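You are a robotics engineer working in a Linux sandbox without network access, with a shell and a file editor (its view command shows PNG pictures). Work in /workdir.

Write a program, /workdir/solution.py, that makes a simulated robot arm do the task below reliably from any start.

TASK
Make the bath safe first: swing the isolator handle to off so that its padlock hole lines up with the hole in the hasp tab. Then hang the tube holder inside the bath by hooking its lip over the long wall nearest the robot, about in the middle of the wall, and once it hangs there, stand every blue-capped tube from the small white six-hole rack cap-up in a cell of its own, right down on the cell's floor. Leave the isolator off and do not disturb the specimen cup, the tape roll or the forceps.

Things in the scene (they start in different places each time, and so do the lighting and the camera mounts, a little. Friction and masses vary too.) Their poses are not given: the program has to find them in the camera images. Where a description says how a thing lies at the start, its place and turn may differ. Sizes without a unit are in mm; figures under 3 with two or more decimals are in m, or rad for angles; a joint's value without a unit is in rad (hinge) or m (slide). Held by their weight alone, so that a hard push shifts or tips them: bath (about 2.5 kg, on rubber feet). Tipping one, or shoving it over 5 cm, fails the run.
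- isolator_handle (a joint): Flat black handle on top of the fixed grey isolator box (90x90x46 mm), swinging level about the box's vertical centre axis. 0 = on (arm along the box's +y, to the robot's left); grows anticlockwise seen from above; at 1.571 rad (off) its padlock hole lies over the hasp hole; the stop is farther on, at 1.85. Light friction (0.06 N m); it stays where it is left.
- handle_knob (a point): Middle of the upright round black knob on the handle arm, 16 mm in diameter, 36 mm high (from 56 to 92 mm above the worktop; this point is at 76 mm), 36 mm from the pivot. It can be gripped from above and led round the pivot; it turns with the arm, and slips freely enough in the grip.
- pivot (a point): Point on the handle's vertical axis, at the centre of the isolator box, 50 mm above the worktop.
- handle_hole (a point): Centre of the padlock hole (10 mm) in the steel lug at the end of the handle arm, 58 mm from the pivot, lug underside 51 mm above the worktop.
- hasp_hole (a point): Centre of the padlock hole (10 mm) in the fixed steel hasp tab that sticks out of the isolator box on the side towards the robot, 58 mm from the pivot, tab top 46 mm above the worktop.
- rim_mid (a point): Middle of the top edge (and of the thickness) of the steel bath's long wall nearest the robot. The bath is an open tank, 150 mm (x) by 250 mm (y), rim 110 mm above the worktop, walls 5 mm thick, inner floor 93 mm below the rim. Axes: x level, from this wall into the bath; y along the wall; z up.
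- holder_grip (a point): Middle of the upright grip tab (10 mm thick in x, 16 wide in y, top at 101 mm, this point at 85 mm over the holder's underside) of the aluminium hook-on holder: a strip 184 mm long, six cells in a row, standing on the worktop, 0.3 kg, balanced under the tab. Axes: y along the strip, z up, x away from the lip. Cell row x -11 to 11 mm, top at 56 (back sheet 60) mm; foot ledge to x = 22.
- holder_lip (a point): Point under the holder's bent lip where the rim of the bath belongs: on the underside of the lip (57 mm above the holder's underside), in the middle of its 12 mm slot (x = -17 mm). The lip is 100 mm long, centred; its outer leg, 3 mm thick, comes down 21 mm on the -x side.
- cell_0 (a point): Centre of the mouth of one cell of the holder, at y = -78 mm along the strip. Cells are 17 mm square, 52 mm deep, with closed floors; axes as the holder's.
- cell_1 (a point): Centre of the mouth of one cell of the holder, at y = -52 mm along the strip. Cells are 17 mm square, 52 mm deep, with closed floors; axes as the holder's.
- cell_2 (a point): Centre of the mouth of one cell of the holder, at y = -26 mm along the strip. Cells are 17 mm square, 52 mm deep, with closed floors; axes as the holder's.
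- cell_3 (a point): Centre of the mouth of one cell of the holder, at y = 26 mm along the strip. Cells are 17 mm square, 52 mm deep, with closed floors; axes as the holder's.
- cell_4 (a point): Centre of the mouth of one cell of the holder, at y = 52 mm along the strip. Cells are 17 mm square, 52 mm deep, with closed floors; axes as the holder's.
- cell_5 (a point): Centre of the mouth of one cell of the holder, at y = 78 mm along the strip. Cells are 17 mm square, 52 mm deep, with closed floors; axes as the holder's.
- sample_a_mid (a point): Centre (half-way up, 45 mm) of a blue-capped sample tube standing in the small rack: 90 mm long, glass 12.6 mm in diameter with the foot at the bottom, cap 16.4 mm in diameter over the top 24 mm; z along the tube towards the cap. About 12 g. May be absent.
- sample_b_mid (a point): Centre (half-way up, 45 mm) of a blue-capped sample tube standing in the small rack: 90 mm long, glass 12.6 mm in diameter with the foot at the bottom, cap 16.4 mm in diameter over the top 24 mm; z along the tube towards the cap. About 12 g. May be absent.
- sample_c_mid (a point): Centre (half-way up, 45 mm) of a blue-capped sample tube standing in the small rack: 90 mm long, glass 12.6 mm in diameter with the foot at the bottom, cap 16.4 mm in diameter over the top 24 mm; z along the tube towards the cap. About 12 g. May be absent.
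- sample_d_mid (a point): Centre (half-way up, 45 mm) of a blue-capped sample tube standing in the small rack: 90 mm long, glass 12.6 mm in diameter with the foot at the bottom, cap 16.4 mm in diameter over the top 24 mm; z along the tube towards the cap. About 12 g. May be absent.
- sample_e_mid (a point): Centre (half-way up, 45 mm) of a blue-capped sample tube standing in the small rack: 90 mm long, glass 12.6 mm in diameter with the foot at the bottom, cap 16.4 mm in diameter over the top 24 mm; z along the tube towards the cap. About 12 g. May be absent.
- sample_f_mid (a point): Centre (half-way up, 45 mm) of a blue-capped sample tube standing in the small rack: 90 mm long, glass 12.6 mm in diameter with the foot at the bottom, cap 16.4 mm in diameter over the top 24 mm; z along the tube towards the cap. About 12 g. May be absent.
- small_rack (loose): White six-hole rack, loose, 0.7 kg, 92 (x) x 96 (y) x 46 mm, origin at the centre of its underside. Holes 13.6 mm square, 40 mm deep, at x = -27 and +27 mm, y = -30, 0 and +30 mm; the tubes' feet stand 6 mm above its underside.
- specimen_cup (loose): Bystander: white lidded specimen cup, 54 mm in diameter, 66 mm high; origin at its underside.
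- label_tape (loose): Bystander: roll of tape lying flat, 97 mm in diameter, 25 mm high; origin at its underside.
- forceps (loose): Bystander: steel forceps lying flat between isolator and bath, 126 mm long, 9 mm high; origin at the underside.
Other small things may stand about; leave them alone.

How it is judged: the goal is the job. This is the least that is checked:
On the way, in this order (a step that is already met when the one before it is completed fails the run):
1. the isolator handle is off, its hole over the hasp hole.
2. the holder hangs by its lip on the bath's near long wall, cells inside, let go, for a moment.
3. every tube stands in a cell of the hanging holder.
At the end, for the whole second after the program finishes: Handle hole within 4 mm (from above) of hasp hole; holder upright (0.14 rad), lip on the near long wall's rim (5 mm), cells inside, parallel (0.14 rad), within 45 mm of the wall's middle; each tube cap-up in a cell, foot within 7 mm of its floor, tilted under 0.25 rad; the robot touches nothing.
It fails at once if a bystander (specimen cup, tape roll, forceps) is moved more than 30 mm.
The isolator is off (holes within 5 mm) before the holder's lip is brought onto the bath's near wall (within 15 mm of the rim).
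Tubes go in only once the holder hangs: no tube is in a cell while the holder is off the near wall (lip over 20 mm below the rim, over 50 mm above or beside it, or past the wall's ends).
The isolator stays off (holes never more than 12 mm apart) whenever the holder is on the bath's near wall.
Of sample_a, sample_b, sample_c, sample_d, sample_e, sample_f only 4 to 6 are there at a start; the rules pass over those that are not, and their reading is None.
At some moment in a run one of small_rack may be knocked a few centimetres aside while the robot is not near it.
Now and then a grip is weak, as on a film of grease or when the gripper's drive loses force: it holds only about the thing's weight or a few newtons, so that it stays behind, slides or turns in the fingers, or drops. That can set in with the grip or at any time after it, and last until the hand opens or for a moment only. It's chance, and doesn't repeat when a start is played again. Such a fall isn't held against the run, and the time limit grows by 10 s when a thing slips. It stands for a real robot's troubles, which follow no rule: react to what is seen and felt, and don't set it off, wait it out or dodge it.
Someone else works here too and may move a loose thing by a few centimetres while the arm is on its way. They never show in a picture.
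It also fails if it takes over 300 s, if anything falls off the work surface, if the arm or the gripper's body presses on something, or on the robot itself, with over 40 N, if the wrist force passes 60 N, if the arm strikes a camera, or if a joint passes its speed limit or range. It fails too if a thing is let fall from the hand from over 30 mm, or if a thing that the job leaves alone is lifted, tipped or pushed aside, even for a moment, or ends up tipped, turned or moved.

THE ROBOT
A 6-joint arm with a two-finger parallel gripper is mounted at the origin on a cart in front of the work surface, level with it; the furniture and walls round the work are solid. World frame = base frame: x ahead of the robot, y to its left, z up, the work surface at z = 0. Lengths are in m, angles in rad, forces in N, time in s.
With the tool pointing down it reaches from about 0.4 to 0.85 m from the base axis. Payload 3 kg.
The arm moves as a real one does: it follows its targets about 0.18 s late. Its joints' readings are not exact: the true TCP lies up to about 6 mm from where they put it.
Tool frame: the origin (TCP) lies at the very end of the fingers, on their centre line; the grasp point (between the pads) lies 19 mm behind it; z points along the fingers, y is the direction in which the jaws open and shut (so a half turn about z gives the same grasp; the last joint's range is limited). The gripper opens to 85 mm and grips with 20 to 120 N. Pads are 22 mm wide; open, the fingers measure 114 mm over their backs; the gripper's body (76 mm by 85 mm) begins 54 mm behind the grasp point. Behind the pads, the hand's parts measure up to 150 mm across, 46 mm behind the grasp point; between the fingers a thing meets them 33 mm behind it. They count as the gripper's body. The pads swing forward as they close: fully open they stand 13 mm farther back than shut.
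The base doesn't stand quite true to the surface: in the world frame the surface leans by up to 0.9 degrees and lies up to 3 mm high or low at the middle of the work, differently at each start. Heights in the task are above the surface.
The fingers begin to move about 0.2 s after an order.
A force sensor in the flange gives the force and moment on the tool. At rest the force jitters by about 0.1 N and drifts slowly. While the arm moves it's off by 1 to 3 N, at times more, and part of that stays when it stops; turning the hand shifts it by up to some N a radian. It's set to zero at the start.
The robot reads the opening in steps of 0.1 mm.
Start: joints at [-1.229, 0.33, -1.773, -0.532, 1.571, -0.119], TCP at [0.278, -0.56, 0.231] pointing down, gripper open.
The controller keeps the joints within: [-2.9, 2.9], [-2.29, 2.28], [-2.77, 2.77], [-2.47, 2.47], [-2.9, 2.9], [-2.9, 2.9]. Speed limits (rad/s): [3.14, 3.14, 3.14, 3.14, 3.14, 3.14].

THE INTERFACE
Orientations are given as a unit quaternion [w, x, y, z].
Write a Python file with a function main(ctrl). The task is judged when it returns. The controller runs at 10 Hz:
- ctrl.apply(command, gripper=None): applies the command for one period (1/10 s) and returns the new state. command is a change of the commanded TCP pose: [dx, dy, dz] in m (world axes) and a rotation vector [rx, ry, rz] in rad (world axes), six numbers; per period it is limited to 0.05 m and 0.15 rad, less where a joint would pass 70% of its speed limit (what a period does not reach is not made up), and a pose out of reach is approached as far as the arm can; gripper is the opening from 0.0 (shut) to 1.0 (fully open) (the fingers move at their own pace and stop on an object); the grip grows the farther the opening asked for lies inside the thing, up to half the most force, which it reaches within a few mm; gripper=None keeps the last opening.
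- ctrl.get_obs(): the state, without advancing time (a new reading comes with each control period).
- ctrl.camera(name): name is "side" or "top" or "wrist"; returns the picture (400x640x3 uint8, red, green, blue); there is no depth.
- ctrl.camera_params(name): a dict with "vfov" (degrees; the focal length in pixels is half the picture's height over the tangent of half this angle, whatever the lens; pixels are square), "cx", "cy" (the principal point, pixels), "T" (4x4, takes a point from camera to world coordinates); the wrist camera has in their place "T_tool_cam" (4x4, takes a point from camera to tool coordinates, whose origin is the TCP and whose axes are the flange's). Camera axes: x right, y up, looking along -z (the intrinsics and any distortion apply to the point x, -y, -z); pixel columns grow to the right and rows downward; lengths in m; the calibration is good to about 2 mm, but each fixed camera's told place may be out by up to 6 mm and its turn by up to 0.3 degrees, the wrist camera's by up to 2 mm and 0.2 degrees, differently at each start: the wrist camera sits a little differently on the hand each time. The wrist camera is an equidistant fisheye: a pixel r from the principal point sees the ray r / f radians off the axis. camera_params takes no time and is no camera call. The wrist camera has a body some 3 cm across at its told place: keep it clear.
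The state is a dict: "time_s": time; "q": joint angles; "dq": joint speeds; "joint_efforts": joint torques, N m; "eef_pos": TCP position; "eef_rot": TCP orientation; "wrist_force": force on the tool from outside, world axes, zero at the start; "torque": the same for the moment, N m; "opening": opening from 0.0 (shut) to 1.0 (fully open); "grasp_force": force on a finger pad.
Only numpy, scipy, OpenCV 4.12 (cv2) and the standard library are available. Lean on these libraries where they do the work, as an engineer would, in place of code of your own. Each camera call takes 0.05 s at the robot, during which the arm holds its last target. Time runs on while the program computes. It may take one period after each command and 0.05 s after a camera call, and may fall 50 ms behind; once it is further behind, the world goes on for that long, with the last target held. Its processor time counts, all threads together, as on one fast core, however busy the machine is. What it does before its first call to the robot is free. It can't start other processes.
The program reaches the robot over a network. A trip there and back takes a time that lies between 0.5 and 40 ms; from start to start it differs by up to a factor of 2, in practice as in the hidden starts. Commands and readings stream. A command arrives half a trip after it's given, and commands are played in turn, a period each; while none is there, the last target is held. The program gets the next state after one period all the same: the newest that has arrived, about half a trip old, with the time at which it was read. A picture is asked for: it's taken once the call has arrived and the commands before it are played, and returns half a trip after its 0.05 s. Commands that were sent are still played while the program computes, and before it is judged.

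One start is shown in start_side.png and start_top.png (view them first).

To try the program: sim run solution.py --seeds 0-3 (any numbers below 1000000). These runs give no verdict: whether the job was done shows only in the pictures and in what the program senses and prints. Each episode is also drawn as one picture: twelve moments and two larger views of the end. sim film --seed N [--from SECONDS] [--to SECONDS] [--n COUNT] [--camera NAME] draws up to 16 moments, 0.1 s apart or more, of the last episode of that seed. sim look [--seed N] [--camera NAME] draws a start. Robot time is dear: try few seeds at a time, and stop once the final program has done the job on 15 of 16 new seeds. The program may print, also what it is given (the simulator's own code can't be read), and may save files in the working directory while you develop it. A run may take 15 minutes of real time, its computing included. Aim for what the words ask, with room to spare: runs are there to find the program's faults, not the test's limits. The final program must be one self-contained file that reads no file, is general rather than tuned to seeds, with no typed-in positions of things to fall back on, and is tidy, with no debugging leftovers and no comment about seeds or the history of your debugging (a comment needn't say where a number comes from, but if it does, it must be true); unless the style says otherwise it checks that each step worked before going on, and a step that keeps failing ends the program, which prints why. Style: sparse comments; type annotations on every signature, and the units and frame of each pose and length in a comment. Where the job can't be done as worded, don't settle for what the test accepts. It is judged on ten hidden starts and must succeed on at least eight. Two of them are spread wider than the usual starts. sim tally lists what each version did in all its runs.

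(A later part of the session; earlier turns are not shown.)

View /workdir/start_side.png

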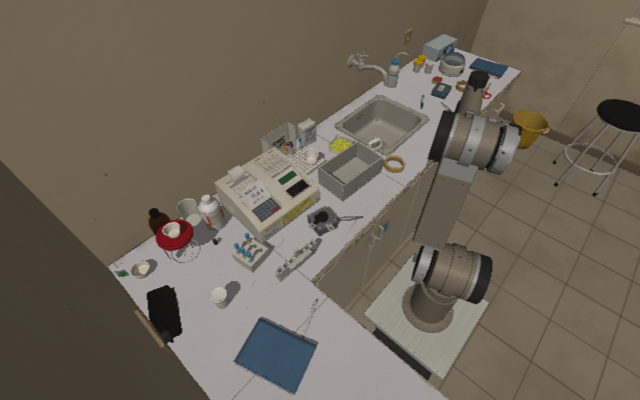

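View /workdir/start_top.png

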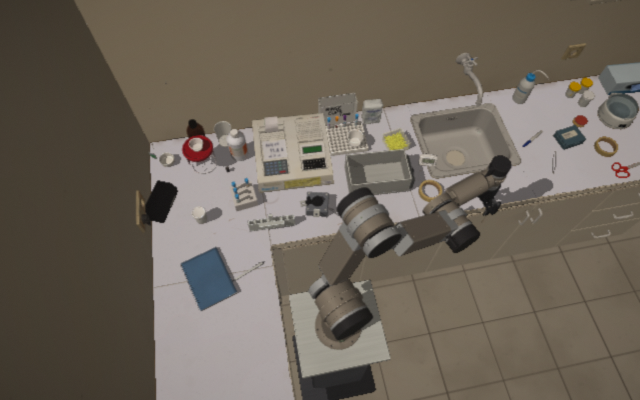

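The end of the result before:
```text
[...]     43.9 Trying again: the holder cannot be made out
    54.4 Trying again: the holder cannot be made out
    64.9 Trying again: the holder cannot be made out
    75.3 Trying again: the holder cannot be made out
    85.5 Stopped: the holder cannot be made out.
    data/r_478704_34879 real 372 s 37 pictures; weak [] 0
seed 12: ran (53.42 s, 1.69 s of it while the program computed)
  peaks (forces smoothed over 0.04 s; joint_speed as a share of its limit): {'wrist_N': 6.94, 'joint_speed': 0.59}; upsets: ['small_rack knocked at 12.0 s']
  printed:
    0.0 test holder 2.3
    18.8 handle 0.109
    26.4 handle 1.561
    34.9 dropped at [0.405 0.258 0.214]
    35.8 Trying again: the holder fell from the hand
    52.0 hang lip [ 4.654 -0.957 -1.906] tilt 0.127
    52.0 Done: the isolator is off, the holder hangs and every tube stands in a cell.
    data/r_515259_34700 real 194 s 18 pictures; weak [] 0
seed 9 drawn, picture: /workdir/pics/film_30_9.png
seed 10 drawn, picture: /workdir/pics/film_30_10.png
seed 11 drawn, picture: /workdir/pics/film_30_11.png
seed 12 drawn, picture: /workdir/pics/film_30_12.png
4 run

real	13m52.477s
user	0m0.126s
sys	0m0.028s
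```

```bash
cd /workdir && cat dev/vis.py
```

```bash
cd /workdir && wc dev/*.py; sed -n 1,420p dev/task.py
```

```bash
cd /workdir && sed -n 421,1000p dev/task.py
```

```bash
cd /workdir && cat dev/tail.py dev/exp3.py; cat data/r_230266_34934.txt | tail -80; sim tally
```

```text
"""Switch the isolator off, hang the tube holder in the bath and load it with the rack's tubes.

Lengths are in m and angles in rad, except in the shape tables, which are in mm.
A pose is a 4x4 matrix from the thing's own frame to the world (robot base) frame,
unless its comment names another frame.
"""
from __future__ import annotations

from contextlib import suppress
from dataclasses import dataclass, field
from functools import cached_property
from itertools import product
from typing import Any, Callable, Sequence

import cv2
import numpy as np
from scipy import fft, ndimage
from scipy.optimize import least_squares
from scipy.spatial.transform import Rotation

cv2.setNumThreads(1)

Array = np.ndarray
MM = 1e-3
PICTURE_HEIGHT = 400  # px
UP = np.array([0.0, 0.0, 1.0])


# ---------------------------------------------------------------- geometry

def pose(position: Sequence[float] = (0, 0, 0), rotvec: Sequence[float] = (0, 0, 0)) -> Array:
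    out = np.eye(4)
    out[:3, :3] = Rotation.from_rotvec(rotvec).as_matrix()
    out[:3, 3] = position
    return out


def turned(yaw: float, position: Sequence[float] = (0, 0, 0)) -> Array:
    return pose(position, (0, 0, yaw))


def transform(frame: Array, points: Sequence[float] | Array) -> Array:
    return np.asarray(points) @ frame[:3, :3].T + frame[:3, 3]


def inverse(frame: Array) -> Array:
    return np.linalg.inv(frame)


def yaw_of(frame: Array) -> float:
    return float(np.arctan2(frame[1, 0], frame[0, 0]))


def wrap(angle: float) -> float:
    return float((angle + np.pi) % (2 * np.pi) - np.pi)


def unit(vectors: Array) -> Array:
    return vectors / (np.linalg.norm(vectors, axis=-1, keepdims=True) + 1e-12)


# ---------------------------------------------------------------- shapes

ANY, DARK, BLUE, WARM = 0, 1, 2, 3  # tone of one side of an edge against the other


@dataclass
class Shape:
    """Edge samples and opaque boxes of a rigid thing: built in mm, stored in m, in its own frame."""

    step: float  # mm between samples
    # Rows: point, tangent, and the direction to one side times that side's tone.
    edges: Array = field(default_factory=lambda: np.zeros((0, 3, 3)))
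    boxes: Array = field(default_factory=lambda: np.zeros((0, 2, 3)))  # lower and upper corners
    # Parts turned about z, whose outline depends on the viewpoint: rows of (radius, z), and their tone.
    turnings: list[tuple[Sequence[tuple[float, float]], float]] = field(default_factory=list)

    def add(self, points: Array, tangents: Array, dark: Array) -> None:
        rows = np.stack(np.broadcast_arrays(points * MM, tangents, dark), axis=1)
        self.edges = np.concatenate([self.edges, rows])

    def line(self, start: Sequence[float], end: Sequence[float], dark: Sequence[float] = (0, 0, 0)) -> None:
        span = np.subtract(end, start)
        count = max(2, round(np.linalg.norm(span) / self.step))
        along = (np.arange(count)[:, None] + 0.7) / (count + 0.4)
        self.add(start + along * span, unit(span), np.array(dark, float))

    def rectangle(self, xs: Sequence[float], ys: Sequence[float], z: float, dark_inside: float = 0) -> None:
        for i, inward in enumerate((dark_inside, -dark_inside)):
            self.line((xs[i], ys[0], z), (xs[i], ys[1], z), (inward, 0, 0))
            self.line((xs[0], ys[i], z), (xs[1], ys[i], z), (0, inward, 0))

    def uprights(self, xs: Sequence[float], ys: Sequence[float], zs: Sequence[float]) -> None:
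        for x in xs:
            for y in ys:
                self.line((x, y, zs[0]), (x, y, zs[1]))

    def circle(self, centre: Sequence[float], radius: float, dark_inside: float = 0) -> None:
        angles = np.linspace(0, 2 * np.pi, max(8, round(2 * np.pi * radius / self.step)), endpoint=False)
        out = np.stack([np.cos(angles), np.sin(angles), 0 * angles], axis=1)
        self.add(centre + radius * out, np.cross(UP, out), -dark_inside * out)

    def box(self, xs: Sequence[float], ys: Sequence[float], zs: Sequence[float]) -> None:
        corners = np.sort(np.array([xs, ys, zs], float).T, axis=0) * MM
        self.boxes = np.concatenate([self.boxes, corners[None]])


CELL_YS = np.array([-78, -52, -26, 26, 52, 78])  # mm, holder frame
RACK_HOLES = np.array([(x, y) for x in (-27, 27) for y in (-30, 0, 30)])  # mm, rack frame


def holder_shape() -> Shape:
    """Origin under the middle of the cell row; x away from the lip, y along the strip."""
    s = Shape(4)
    for y in CELL_YS:
        s.line((8.5, y - 8.5, 56), (8.5, y + 8.5, 56), (-1, 0, 0))
        s.line((-8.5, y - 8.5, 60), (-8.5, y + 8.5, 60), (1, 0, 0))
        for side in (-1, 1):
            s.line((-8.5, y + 8.5 * side, 56), (8.5, y + 8.5 * side, 56), (0, -side, 0))
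    s.line((11, -92, 56), (11, 92, 56))
    s.line((-26, -50, 60), (-26, 50, 60))
    s.line((22, -92, 4), (22, 92, 4))
    s.line((11, -92, 4), (11, 92, 4), (-1, 0, 0))
    for side in (-1, 1):
        s.line((-11, 92 * side, 56), (11, 92 * side, 56))
        s.line((11, 92 * side, 4), (22, 92 * side, 4))
        s.line((-11, 50 * side, 60), (-11, 92 * side, 60))
        s.line((-26, 50 * side, 60), (-11, 50 * side, 60))
    s.rectangle((-5, 5), (-8, 8), 100.7)
    s.uprights((-4.8, 4.8), (-7.8, 7.8), (62, 99))
    s.uprights((-11, 11), (-92, 92), (6, 54))
    s.box((-11, 11), (-92, 92), (0, 56))
    s.box((-11, -8.5), (-92, 92), (0, 60))
    s.box((-26, -11), (-50, 50), (57, 60))
    s.box((-5, 5), (-8, 8), (56, 101))
    return s


def bath_shape() -> Shape:
    """Origin on the worktop under the bath's centre; y along the long walls."""
    s = Shape(7)
    s.rectangle((-74.8, 74.8), (-124.8, 124.8), 109.5)
    s.rectangle((-70.2, 70.2), (-120.2, 120.2), 109.5, 1)
    s.rectangle((-70, 70), (-120, 120), 17, -1)
    s.uprights((-75, 75), (-125, 125), (20, 108))
    for side in (-1, 1):
        s.box((70 * side, 75 * side), (-125, 125), (10, 110))
        s.box((-75, 75), (120 * side, 125 * side), (10, 110))
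    return s


def isolator_shape() -> Shape:
    """Origin on the worktop under the pivot; the hasp tab points along -x."""
    s = Shape(4)
    s.rectangle((-44.5, 44.5), (-44.5, 44.5), 45)
    s.circle((0, 0, 48), 24, 1)
    s.circle((-58, 0, 46), 5)
    s.line((-70, -12, 46), (-70, 12, 46))
    for side in (-1, 1):
        s.line((-70, 12 * side, 46), (-46, 12 * side, 46))
        for x in (-37, 37):
            s.circle((x, 37 * side, 47), 4, -1)
    s.box((-17, 17), (-17, 17), (46, 62))
    return s


def handle_shape() -> Shape:
    """Origin on the worktop under the knob; x along the arm, away from the pivot."""
    s = Shape(3, turnings=[([(8, 58), (8, 92)], DARK)])
    s.circle((22, 0, 54), 5)
    s.line((34.5, -12, 54), (34.5, 12, 54))
    s.line((14, -8, 57), (14, 8, 57), (-1, 0, 0))
    for side in (-1, 1):
        s.line((10, 12 * side, 54), (34, 12 * side, 54))
        s.line((-12, 8 * side, 55), (13, 8 * side, 55), (0, -side, 0))
    s.box((-6, 6), (-6, 6), (58, 92))
    return s


def rack_shape() -> Shape:
    """Origin at the centre of the underside."""
    s = Shape(4)
    s.rectangle((-46, 46), (-48, 48), 46)
    s.rectangle((-46, 46), (-48, 48), 0)
    s.uprights((-46, 46), (-48, 48), (2, 44))
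    for x, y in RACK_HOLES:
        s.rectangle((x - 6.8, x + 6.8), (y - 6.8, y + 6.8), 46, 1)
    s.box((-46, 46), (-48, 48), (0, 46))
    return s


def tube_shape(cap: bool, foot: bool) -> Shape:
    """A tube's cap, the red or amber liquid in its foot, or both; origin in the cap, 80 mm above the foot."""
    s = Shape(1.5)
    if cap:
        s.turnings.append(([(5.6, -16), (7.3, -8), (8.1, 3), (8.0, 7), (7.0, 10)], BLUE))
    if foot:
        s.turnings.append(([(5.3, -78.2), (5.3, -58)], WARM))
        s.box((-6.5, 6.5), (-6.5, 6.5), (-63, -27))  # the label
    return s


def hand_boxes(opening: float) -> Array:
    """Boxes round the fingers and body, in m in the tool frame, for an opening of 0 to 1."""
    s = Shape(1)
    half = opening * 42.5
    tip = -13 * opening ** 2
    for side, inner in ((-1, half + 1), (1, half - 1.5)):  # the camera, on the +y side, sees the -y pad's face
        s.box((-13, 13), (inner * side, (half + 16) * side), (-60, tip + 2))
        s.box((-21, 21), ((inner + 1) * side, (half + 38) * side), (-140, tip - 36))
    s.box((-38, 38), (-75, 75), (-140, -93))
    return s.boxes


HOLDER, BATH, RACK = holder_shape(), bath_shape(), rack_shape()
ISOLATOR, HANDLE = isolator_shape(), handle_shape()
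CAP, FOOT, TUBE = tube_shape(True, False), tube_shape(False, True), tube_shape(True, True)
TUBE_BOX = np.array([[(-9, -9, -80), (9, 9, 11)]]) * MM  # round a whole tube, in its frame


def hidden(points: Array, eye: Array, boxes: Array) -> Array:
    """Which points a box hides from the eye (m, all in one frame); a box's own surface stays in sight."""
    if not len(boxes):
        return np.zeros(len(points), bool)
    inner = boxes + np.array([[0.6 * MM], [-0.6 * MM]])
    reach = (inner - eye)[None] / (points - eye + 1e-12)[:, None, None]
    enter = np.minimum(reach[:, :, 0], reach[:, :, 1]).max(axis=2)
    leave = np.maximum(reach[:, :, 0], reach[:, :, 1]).min(axis=2)
    return ((enter < leave) & (enter < 1) & (leave > 0)).any(axis=1)


def round_edges(shape: Shape, eye: Array) -> Array:
    """Edge rows of a shape's turned parts as seen from the eye (m, the shape's frame)."""
    s = Shape(shape.step)
    angles = np.arctan2(eye[1], eye[0]) + np.linspace(0, 2 * np.pi, 24, endpoint=False)
    out = np.stack([np.cos(angles), np.sin(angles), 0 * angles], axis=1)
    for profile, tone in shape.turnings:
        points = np.concatenate([radius * out + z * UP for radius, z in profile])
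        middle, rays = points.mean(axis=0), points - eye / MM
        sight = unit(middle - eye / MM)
        flat = rays @ np.stack([out[6], np.cross(sight, out[6])], axis=1) / (rays @ sight)[:, None]
        corners = points[cv2.convexHull(1e3 * flat.astype(np.float32), returnPoints=False)[:, 0]]
        sides = np.roll(corners, -1, axis=0) - corners
        lengths = np.linalg.norm(np.cross(sides, sight), axis=1)
        marks = np.arange(0, lengths.sum(), shape.step)
        side = np.searchsorted(np.cumsum(lengths), marks, side="right")
        on = corners[side] + sides[side] * (1 - (np.cumsum(lengths)[side] - marks) / lengths[side])[:, None]
        s.add(on, unit(sides[side]), tone * unit(middle - on))
    return s.edges


# ---------------------------------------------------------------- pictures

@dataclass
class Lens:
    """The equidistant fisheye on the wrist."""

    focal: float  # px
    centre: Array  # px
    mount: Array  # pose of the camera in the tool frame, m

    def pixels(self, points: Array) -> Array:
        """Pixels of points given in m in the camera frame."""
        across = points[..., :2] * (1, -1)
        radius = np.hypot(across[..., 0], across[..., 1]) + 1e-12
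        return self.centre + across * (self.focal * np.arctan2(radius, -points[..., 2]) / radius)[..., None]

    def rays(self, pixels: Array) -> Array:
        """Unit rays in the camera frame."""
        across = (pixels - self.centre) * (1, -1) / self.focal
        angle = np.linalg.norm(across, axis=-1, keepdims=True)
        return np.concatenate([unit(across) * np.sin(angle), -np.cos(angle)], axis=-1)


def sample(image: Array, pixels: Array) -> Array:
    return cv2.remap(image, pixels.astype(np.float32), None, cv2.INTER_LINEAR)


@dataclass
class View:
    image: Array
    tool: Array  # pose of the TCP when the picture was taken
    opening: float
    lens: Lens

    @property
    def camera(self) -> Array:
        return self.tool @ self.lens.mount

    @cached_property
    def smooth(self) -> Array:
        return cv2.GaussianBlur(self.image.astype(np.float32), (0, 0), 0.6)

    @cached_property
    def blue(self) -> Array:
        """From 0 to 1: how much each pixel has the caps' colour, in light or shade."""
        red, green, blue = np.moveaxis(self.smooth, 2, 0)
        return np.clip(((np.minimum(blue, 1.3 * green) - red) / (blue + 15) - 0.2) / 0.2, 0, 1)

    @cached_property
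    def warm(self) -> Array:
        """From 0 to 1: how much each pixel has the colour of a tube's liquid."""
        red, green, _ = np.moveaxis(self.smooth, 2, 0)
        return np.clip((np.log((red + 10) / (green + 10)) - 0.08) / 0.12, 0, 1)

    def blue_spots(self) -> list[tuple[Array, float]]:
        """Each patch of the caps' colour: the ray to it (world axes) and its solid angle."""
        _, _, stats, centres = cv2.connectedComponentsWithStats((self.blue > 0.8).astype(np.uint8))
        rays = self.lens.rays(centres[1:]) @ self.camera[:3, :3].T
        return list(zip(rays, stats[1:, cv2.CC_STAT_AREA] / self.lens.focal ** 2))

    def remounted(self, mount: Array) -> View:
        other = View(self.image, self.tool, self.opening, Lens(self.lens.focal, self.lens.centre, mount))
        other.smooth = self.smooth
        return other

    def project(self, points: Array) -> Array:
        """Pixels of points given in m in the world frame."""
        return self.lens.pixels(transform(inverse(self.camera), points))

    def sees(self, points: Array) -> Array:
        """Which world points (m) lie in the picture, clear of the hand."""
        pixels = self.project(points)
        inside = ((pixels > 4) & (pixels < np.array(self.image.shape[1::-1]) - 5)).all(axis=1)
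        local = transform(inverse(self.tool), points)
        return inside & ~hidden(local, self.lens.mount[:3, 3], hand_boxes(self.opening))


# ---------------------------------------------------------------- fitting shapes to edges

FAINT_EDGE = 1.6  # grey levels per px
Blockers = Sequence[tuple[Array, Array]]  # poses with boxes (m) in their frames


@dataclass
class Edges:
    """The edge samples of one shape that one view can see."""

    points: Array  # m, the shape's frame
    pixels: Array
    normals: Array  # in the picture
    tones: Array  # of the side that the normal points to


def visible_edges(view: View, shape: Shape, frame: Array, blockers: Blockers) -> Edges:
    eye = view.camera[:3, 3]
    own_eye = transform(inverse(frame), eye)
    rows = np.concatenate([shape.edges, round_edges(shape, own_eye)]) if shape.turnings else shape.edges
    rows = rows[~hidden(rows[:, 0], own_eye, shape.boxes)]
    world = transform(frame, rows[:, 0])
    keep = view.sees(world)
    for other, boxes in blockers:
        keep &= ~hidden(transform(inverse(other), world), transform(inverse(other), eye), boxes)
    pixels = view.project(world)
    along, dark = (view.project(transform(frame, rows[:, 0] + MM * rows[:, i])) - pixels for i in (1, 2))
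    keep &= np.linalg.norm(along, axis=1) > 0.3 * MM * view.lens.focal / np.linalg.norm(world - eye, axis=1)
    normals = unit(along[:, ::-1] * (1, -1))
    side = np.sum(normals * dark, axis=1)
    normals[side < 0] *= -1
    tones = np.rint(np.linalg.norm(rows[:, 2], axis=1)) * (np.abs(side) > 0.05)
    return Edges(rows[keep, 0], pixels[keep], normals[keep], tones[keep])


def edge_profiles(view: View, edges: Edges, offsets: Array) -> Array:
    """From 0 to 1: how clearly a fitting edge crosses each sample's normal at each offset (px)."""
    along = edges.normals[:, None, ::-1] * (1, -1)
    line = edges.pixels[:, None] + edges.normals[:, None] * offsets[None, :, None]
    normals = edges.normals[:, None]
    taps = [sample(view.smooth, line + 0.75 * i * normals + 1.0 * j * along) for i in (-1, 1) for j in (-1, 1)]
    across = (taps[0] + taps[1] - taps[2] - taps[3]) / 3
    lengthwise = (taps[0] - taps[1] + taps[2] - taps[3]) / 4
    strength = np.sqrt(np.mean(across ** 2, axis=2))
    strength[(edges.tones == DARK)[:, None] & (across.sum(axis=2) < 0)] = 0
    strength -= 0.7 * np.sqrt(np.mean(lengthwise ** 2, axis=2))
    blue, warm = edges.tones == BLUE, edges.tones == WARM
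    strength[blue] = 0.25 * (across[blue, :, 0] - across[blue, :, 2])
    if warm.any():
        outside, inside = (np.log(taps[i][warm] + taps[i + 1][warm] + 20) @ (1, -1, 0) for i in (0, 2))
        strength[warm] = 35 * (inside - outside)
    strength = strength.clip(0)
    return strength / (strength + FAINT_EDGE)


def best_guess(views: Sequence[View], shape: Shape, guesses: Sequence[Array], reach: float = 1.5) -> Array:
    """The pose that brings the shape's edges within reach (px) of the clearest edges in the pictures."""

    def clarity(frame: Array) -> float:
        found = [edge_profiles(view, edges, np.arange(-reach, reach + 0.1)).max(axis=1) ** 2 for view in views
                 if len((edges := visible_edges(view, shape, frame, ())).points)]
        return sum(map(np.sum, found)) / (sum(map(len, found)) + 10)

    return max(guesses, key=clarity)


def match_edges(view: View, edges: Edges, reach: float) -> tuple[Array, Array]:
    """Offset (px) of the best edge within reach of each sample, and its clarity (0 where there is none)."""
    if not len(edges.points):
        return np.zeros(0), np.zeros(0)
    offsets = np.arange(-np.ceil(reach) - 0.5, np.ceil(reach) + 0.6, 0.5)
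    clarity = edge_profiles(view, edges, offsets)
    left, middle, right = clarity[:, :-2], clarity[:, 1:-1], clarity[:, 2:]
    peaks = np.where((middle >= left) & (middle > right) & (middle > 0.4), middle, 0)
    best = np.argmax(peaks * np.exp(-(offsets[1:-1] / reach) ** 2), axis=1)
    pick = np.arange(len(best)), best
    bend = np.minimum(left[pick] - 2 * middle[pick] + right[pick], -1e-6)
    return offsets[1:-1][best] + np.clip(0.25 * (left[pick] - right[pick]) / bend, -0.25, 0.25), peaks[pick]


@dataclass
class Fit:
    frame: Array  # pose of the shape
    support: float  # share of the visible edge samples that lie on an edge
    mount: Array  # pose of the camera in the tool frame, m


STANDING = (0.02, 0.02, 0.005, 0.01, 0.01, 0.2)  # spread of a pose: x, y, z in m, then rad, own axes
MOUNT_SPREAD = (0.0015, 0.0015, 0.001, 0.002, 0.002, 0.002)
EDGE_NOISE = 0.8  # px, wide since neighbouring samples err together


def fit_shape(views: Sequence[View], shape: Shape, guess: Array, spread: Sequence[float] = STANDING,
              reaches: Sequence[float] = (3, 2.5, 2, 1.5, 1.5), blockers: Blockers = (),
              calibrate: bool = False) -> Fit:
    """Refine a pose, and if asked the camera's mount, until the shape's edges lie on the pictures'."""
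    lens = views[0].lens
    spread = np.r_[spread, MOUNT_SPREAD if calibrate else []]

    def unpack(x: Array) -> tuple[Array, Array]:
        x = x * spread
        return guess @ pose(x[:3], x[3:6]), lens.mount @ pose(x[6:9], x[9:]) if calibrate else lens.mount

    def residuals(x: Array, matches: list[tuple[Array, ...]]) -> Array:
        frame, mount = unpack(x)
        parts = [np.sum((lens.pixels(transform(inverse(tool @ mount) @ frame, points)) - targets) * normals, axis=1)
                 for tool, points, targets, normals in matches]
        return np.concatenate(parts + [x])

    x, support = np.zeros(len(spread)), 0.0
    for reach in reaches:
        frame, mount = unpack(x)
        matches, on_edge = [], []
        for view in views:
            view = view.remounted(mount)
            edges = visible_edges(view, shape, frame, blockers)
            offsets, clarity = match_edges(view, edges, reach)
            weights = clarity / np.sqrt(1 + (2.5 * offsets / reach) ** 2) / EDGE_NOISE
            matches.append((view.tool, edges.points, edges.pixels + offsets[:, None] * edges.normals,
                            edges.normals * weights[:, None]))
            on_edge.append((clarity > 0) & (np.abs(offsets) < 1))
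        on_edge = np.concatenate(on_edge)
        support = on_edge.sum() / max(len(on_edge), 20)
        x = least_squares(residuals, x, args=(matches,), method="lm", xtol=1e-2, ftol=1e-2).x
    frame, mount = unpack(x)
    return Fit(frame, float(support), mount)


def nudge(views: Sequence[View], shape: Shape, guess: Array, ranges: Sequence[float], blockers: Blockers = ()) -> Array:
    """The best pose on a grid round the guess; ranges are in m and rad along and about its own axes."""
    offsets = np.arange(-24.0, 24.5)
    slopes, profiles = [], []
    for view in views:
        edges = visible_edges(view, shape, guess, blockers)
        if len(edges.points):
            moved = [view.project(transform(guess @ pose(d[:3], d[3:]), edges.points)) for d in np.eye(6) * 1e-4]
            slopes.append(np.sum((moved - edges.pixels) * edges.normals, axis=2) / 1e-4)
            profiles.append(ndimage.gaussian_filter1d(edge_profiles(view, edges, offsets) ** 2, 0.5, axis=1))
    if not slopes:
        return guess
    thin = 1 + sum(map(len, profiles)) // 500
    slopes, profiles = np.hstack(slopes)[:, ::thin], np.vstack(profiles)[::thin]
    counts = np.ceil(np.asarray(ranges) * slopes.std(axis=1) / 1.1).astype(int)
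    axes = [np.linspace(-r, r, 2 * n + 1) for r, n in zip(ranges, counts)]
    grid = np.stack(np.meshgrid(*axes), axis=-1).reshape(-1, 6).astype(np.float32)
    columns = np.clip(grid @ slopes.astype(np.float32) + 24.5, 0, len(offsets) - 1).astype(np.intp)
    best = grid[np.argmax(profiles[np.arange(len(profiles)), columns].sum(axis=1))]
    return guess @ pose(best[:3], best[3:])


def track(views: Sequence[View], shape: Shape, guess: Array, ranges: Sequence[float] = (0.005, 0.005, 0.005, 0, 0, 0.05),
          spread: Sequence[float] = STANDING, blockers: Blockers = ()) -> Fit:
    return fit_shape(views, shape, nudge(views, shape, guess, ranges, blockers), spread, blockers=blockers)


# ---------------------------------------------------------------- searching the worktop

GRID = 0.002  # m per cell of a plan view


@dataclass
class Plan:
    """The pictures laid flat on a level plane over a patch of the worktop."""

    views: Sequence[View]
    xs: tuple[float, float]  # m, world frame
    ys: tuple[float, float]
    level: float = 0.0  # m, height of the worktop there

    @classmethod
    def around(cls, views: Sequence[View], frame: Array, reach: float) -> Plan:
        x, y, z = frame[:3, 3]
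        return cls(views, (x - reach, x + reach), (y - reach, y + reach), z)

    def blend(self, height: float, feature: Callable[[View, Array], Array]) -> Array:
        """A feature of the pictures on the plane at a height (m), from the views most nearly overhead."""
        x, y = np.meshgrid(np.arange(*self.xs, GRID), np.arange(*self.ys, GRID), indexing="ij")
        points = np.stack([x, y, np.full_like(x, self.level + height)], axis=-1)
        total, weights = 0.0, 1e-4
        for view in self.views:
            sparse = points[::4, ::4]
            seen = view.sees(sparse.reshape(-1, 3)).reshape(sparse.shape[:2])
            steep = unit(view.camera[:3, 3] - sparse)[..., 2] ** 8
            weight = cv2.resize(cv2.erode(seen * steep, None), x.shape[::-1])
            total, weights = total + weight * feature(view, view.project(points)), weights + weight
        return total / weights

    def match(self, layers: Sequence[tuple[Array, Array, Array]], yaws: Array) -> Array:
        """The pose on the worktop that best fits layers of (plan view, points in m, their weights)."""
        size = layers[0][0].shape
        padded = [fft.next_fast_len(n + 60) for n in size]
        spectra = [fft.fft2(ndimage.gaussian_filter(plan, 0.8).astype(np.complex64), padded) for plan, _, _ in layers]
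        found = []
        for yaw in yaws:
            total = 0
            for spectrum, (_, points, weights) in zip(spectra, layers):
                cells = np.rint(transform(turned(yaw), points)[:, :2] / GRID).astype(int) % padded
                template = np.zeros(padded, np.complex64)
                np.add.at(template, tuple(cells.T), weights * np.exp(2j * yaw) if np.iscomplexobj(weights) else weights)
                total = total + spectrum * fft.fft2(template).conj()
            score = fft.ifft2(total).real[:size[0], :size[1]]
            found.append((score.max(), yaw, *np.unravel_index(score.argmax(), size)))
        _, yaw, i, j = max(found)
        return turned(yaw, (self.xs[0] + i * GRID, self.ys[0] + j * GRID, self.level))

    def find(self, shape: Shape, height: float, yaws: Array) -> Fit:
        """Search for a standing shape by its edges near a height (m), at the given yaws."""
        guess = self.match([self.edge_layer(shape, height)] + ([self.cap_layer()] if shape is RACK else []), yaws)
        views = sorted(self.views, key=lambda view: np.linalg.norm(view.project(guess[:3, 3]) - view.lens.centre))[:2]
        fits = [track(views, shape, guess @ turned(turn), (0.003, 0.003, 0.007, 0, 0, 0.03))
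                for turn in ((0, np.pi) if shape is HOLDER else (0,))]
        return max(fits, key=lambda fit: fit.support)

    def edge_layer(self, shape: Shape, height: float) -> tuple[Array, Array, Array]:
        """The shape's level edges near a height (m), with their directions as doubled angles."""
        rows = shape.edges[(np.abs(shape.edges[:, 0, 2] - height) < 0.005) & (np.abs(shape.edges[:, 1, 2]) < 0.1)]
        weights = -(rows[:, 1, 0] + 1j * rows[:, 1, 1]) ** 2
        return self.blend(height, edge_directions), rows[:, 0], (weights - weights.mean()) / len(rows)

    def cap_layer(self) -> tuple[Array, Array, Array]:
        points = np.c_[RACK_HOLES * MM, np.zeros(len(RACK_HOLES))]
        return self.blend(0.086, lambda view, pixels: sample(view.blue, pixels)), points, np.full(len(points), 0.05)


def edge_directions(view: View, pixels: Array) -> Array:
    flat = sample(view.smooth, pixels)
    gx, gy = cv2.Sobel(flat, -1, 0, 1, scale=1 / 8), cv2.Sobel(flat, -1, 1, 0, scale=1 / 8)
    doubled = cv2.transform(gx * gx - gy * gy, np.ones((1, 3)) / 3) + 2j * cv2.transform(gx * gy, np.ones((1, 3)) / 3)
    return doubled / (np.abs(doubled) + 1.5 * FAINT_EDGE ** 2)


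# ---------------------------------------------------------------- loose tubes

def tube_pose(cap: Array, axis: Array) -> Array:
    """Pose of a tube from its cap's place (m) and its foot-to-cap direction; x is level."""
    across = unit(np.cross(axis + (1e-6, 0, 0), UP))
    frame = pose(cap)
    frame[:3, :3] = np.stack([across, np.cross(axis, across), axis], axis=1)
    return frame


def caps_seen_twice(first: View, second: View) -> list[Array]:
    """Places (m, world frame) where the two pictures agree on something of a cap's colour and size."""
    eyes, places = np.array([first.camera[:3, 3], second.camera[:3, 3]]), []
    spots = [[spot for spot in view.blue_spots() if spot[1] > 5e-4] for view in (first, second)]
    for (ray, size), (other_ray, other_size) in product(*spots):
        ranges = np.linalg.lstsq(np.stack([ray, -other_ray], axis=1), eyes[1] - eyes[0])[0]
        ends = eyes + ranges[:, None] * (ray, other_ray)
        areas = ranges ** 2 * (size, other_size) / MM ** 2
        if ranges.min() > 0 and np.linalg.norm(ends[0] - ends[1]) < 4 * MM and 100 < areas.min() and areas.max() < 550:
            places.append(ends.mean(axis=0))
    return places


def fit_loose_tube(views: Sequence[View], cap: Array) -> Fit:
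    """Fit a tube that may point any way, given where its cap is (m, world frame)."""
    heading, rise = np.meshgrid(np.arange(0, 2 * np.pi, 0.025), np.arange(-0.4, 1.57, 0.025))
    axes = np.stack([np.cos(rise) * np.cos(heading), np.cos(rise) * np.sin(heading), np.sin(rise)], axis=-1)
    score = -0.1 * np.abs(rise)
    for view, (depth, weight) in product(views, ((0.066, 1), (0.071, 1), (0.076, 1), (0.088, -0.5))):
        score += weight * sample(cv2.GaussianBlur(view.warm, (0, 0), 2.5), view.project(cap - depth * axes))
    guess = tube_pose(cap, axes[np.unravel_index(score.argmax(), score.shape)])
    return fit_shape(views, TUBE, guess, (0.003, 0.003, 0.003, 0.1, 0.1, 1e-4), (4, 3, 2, 1.5, 1.5))
```

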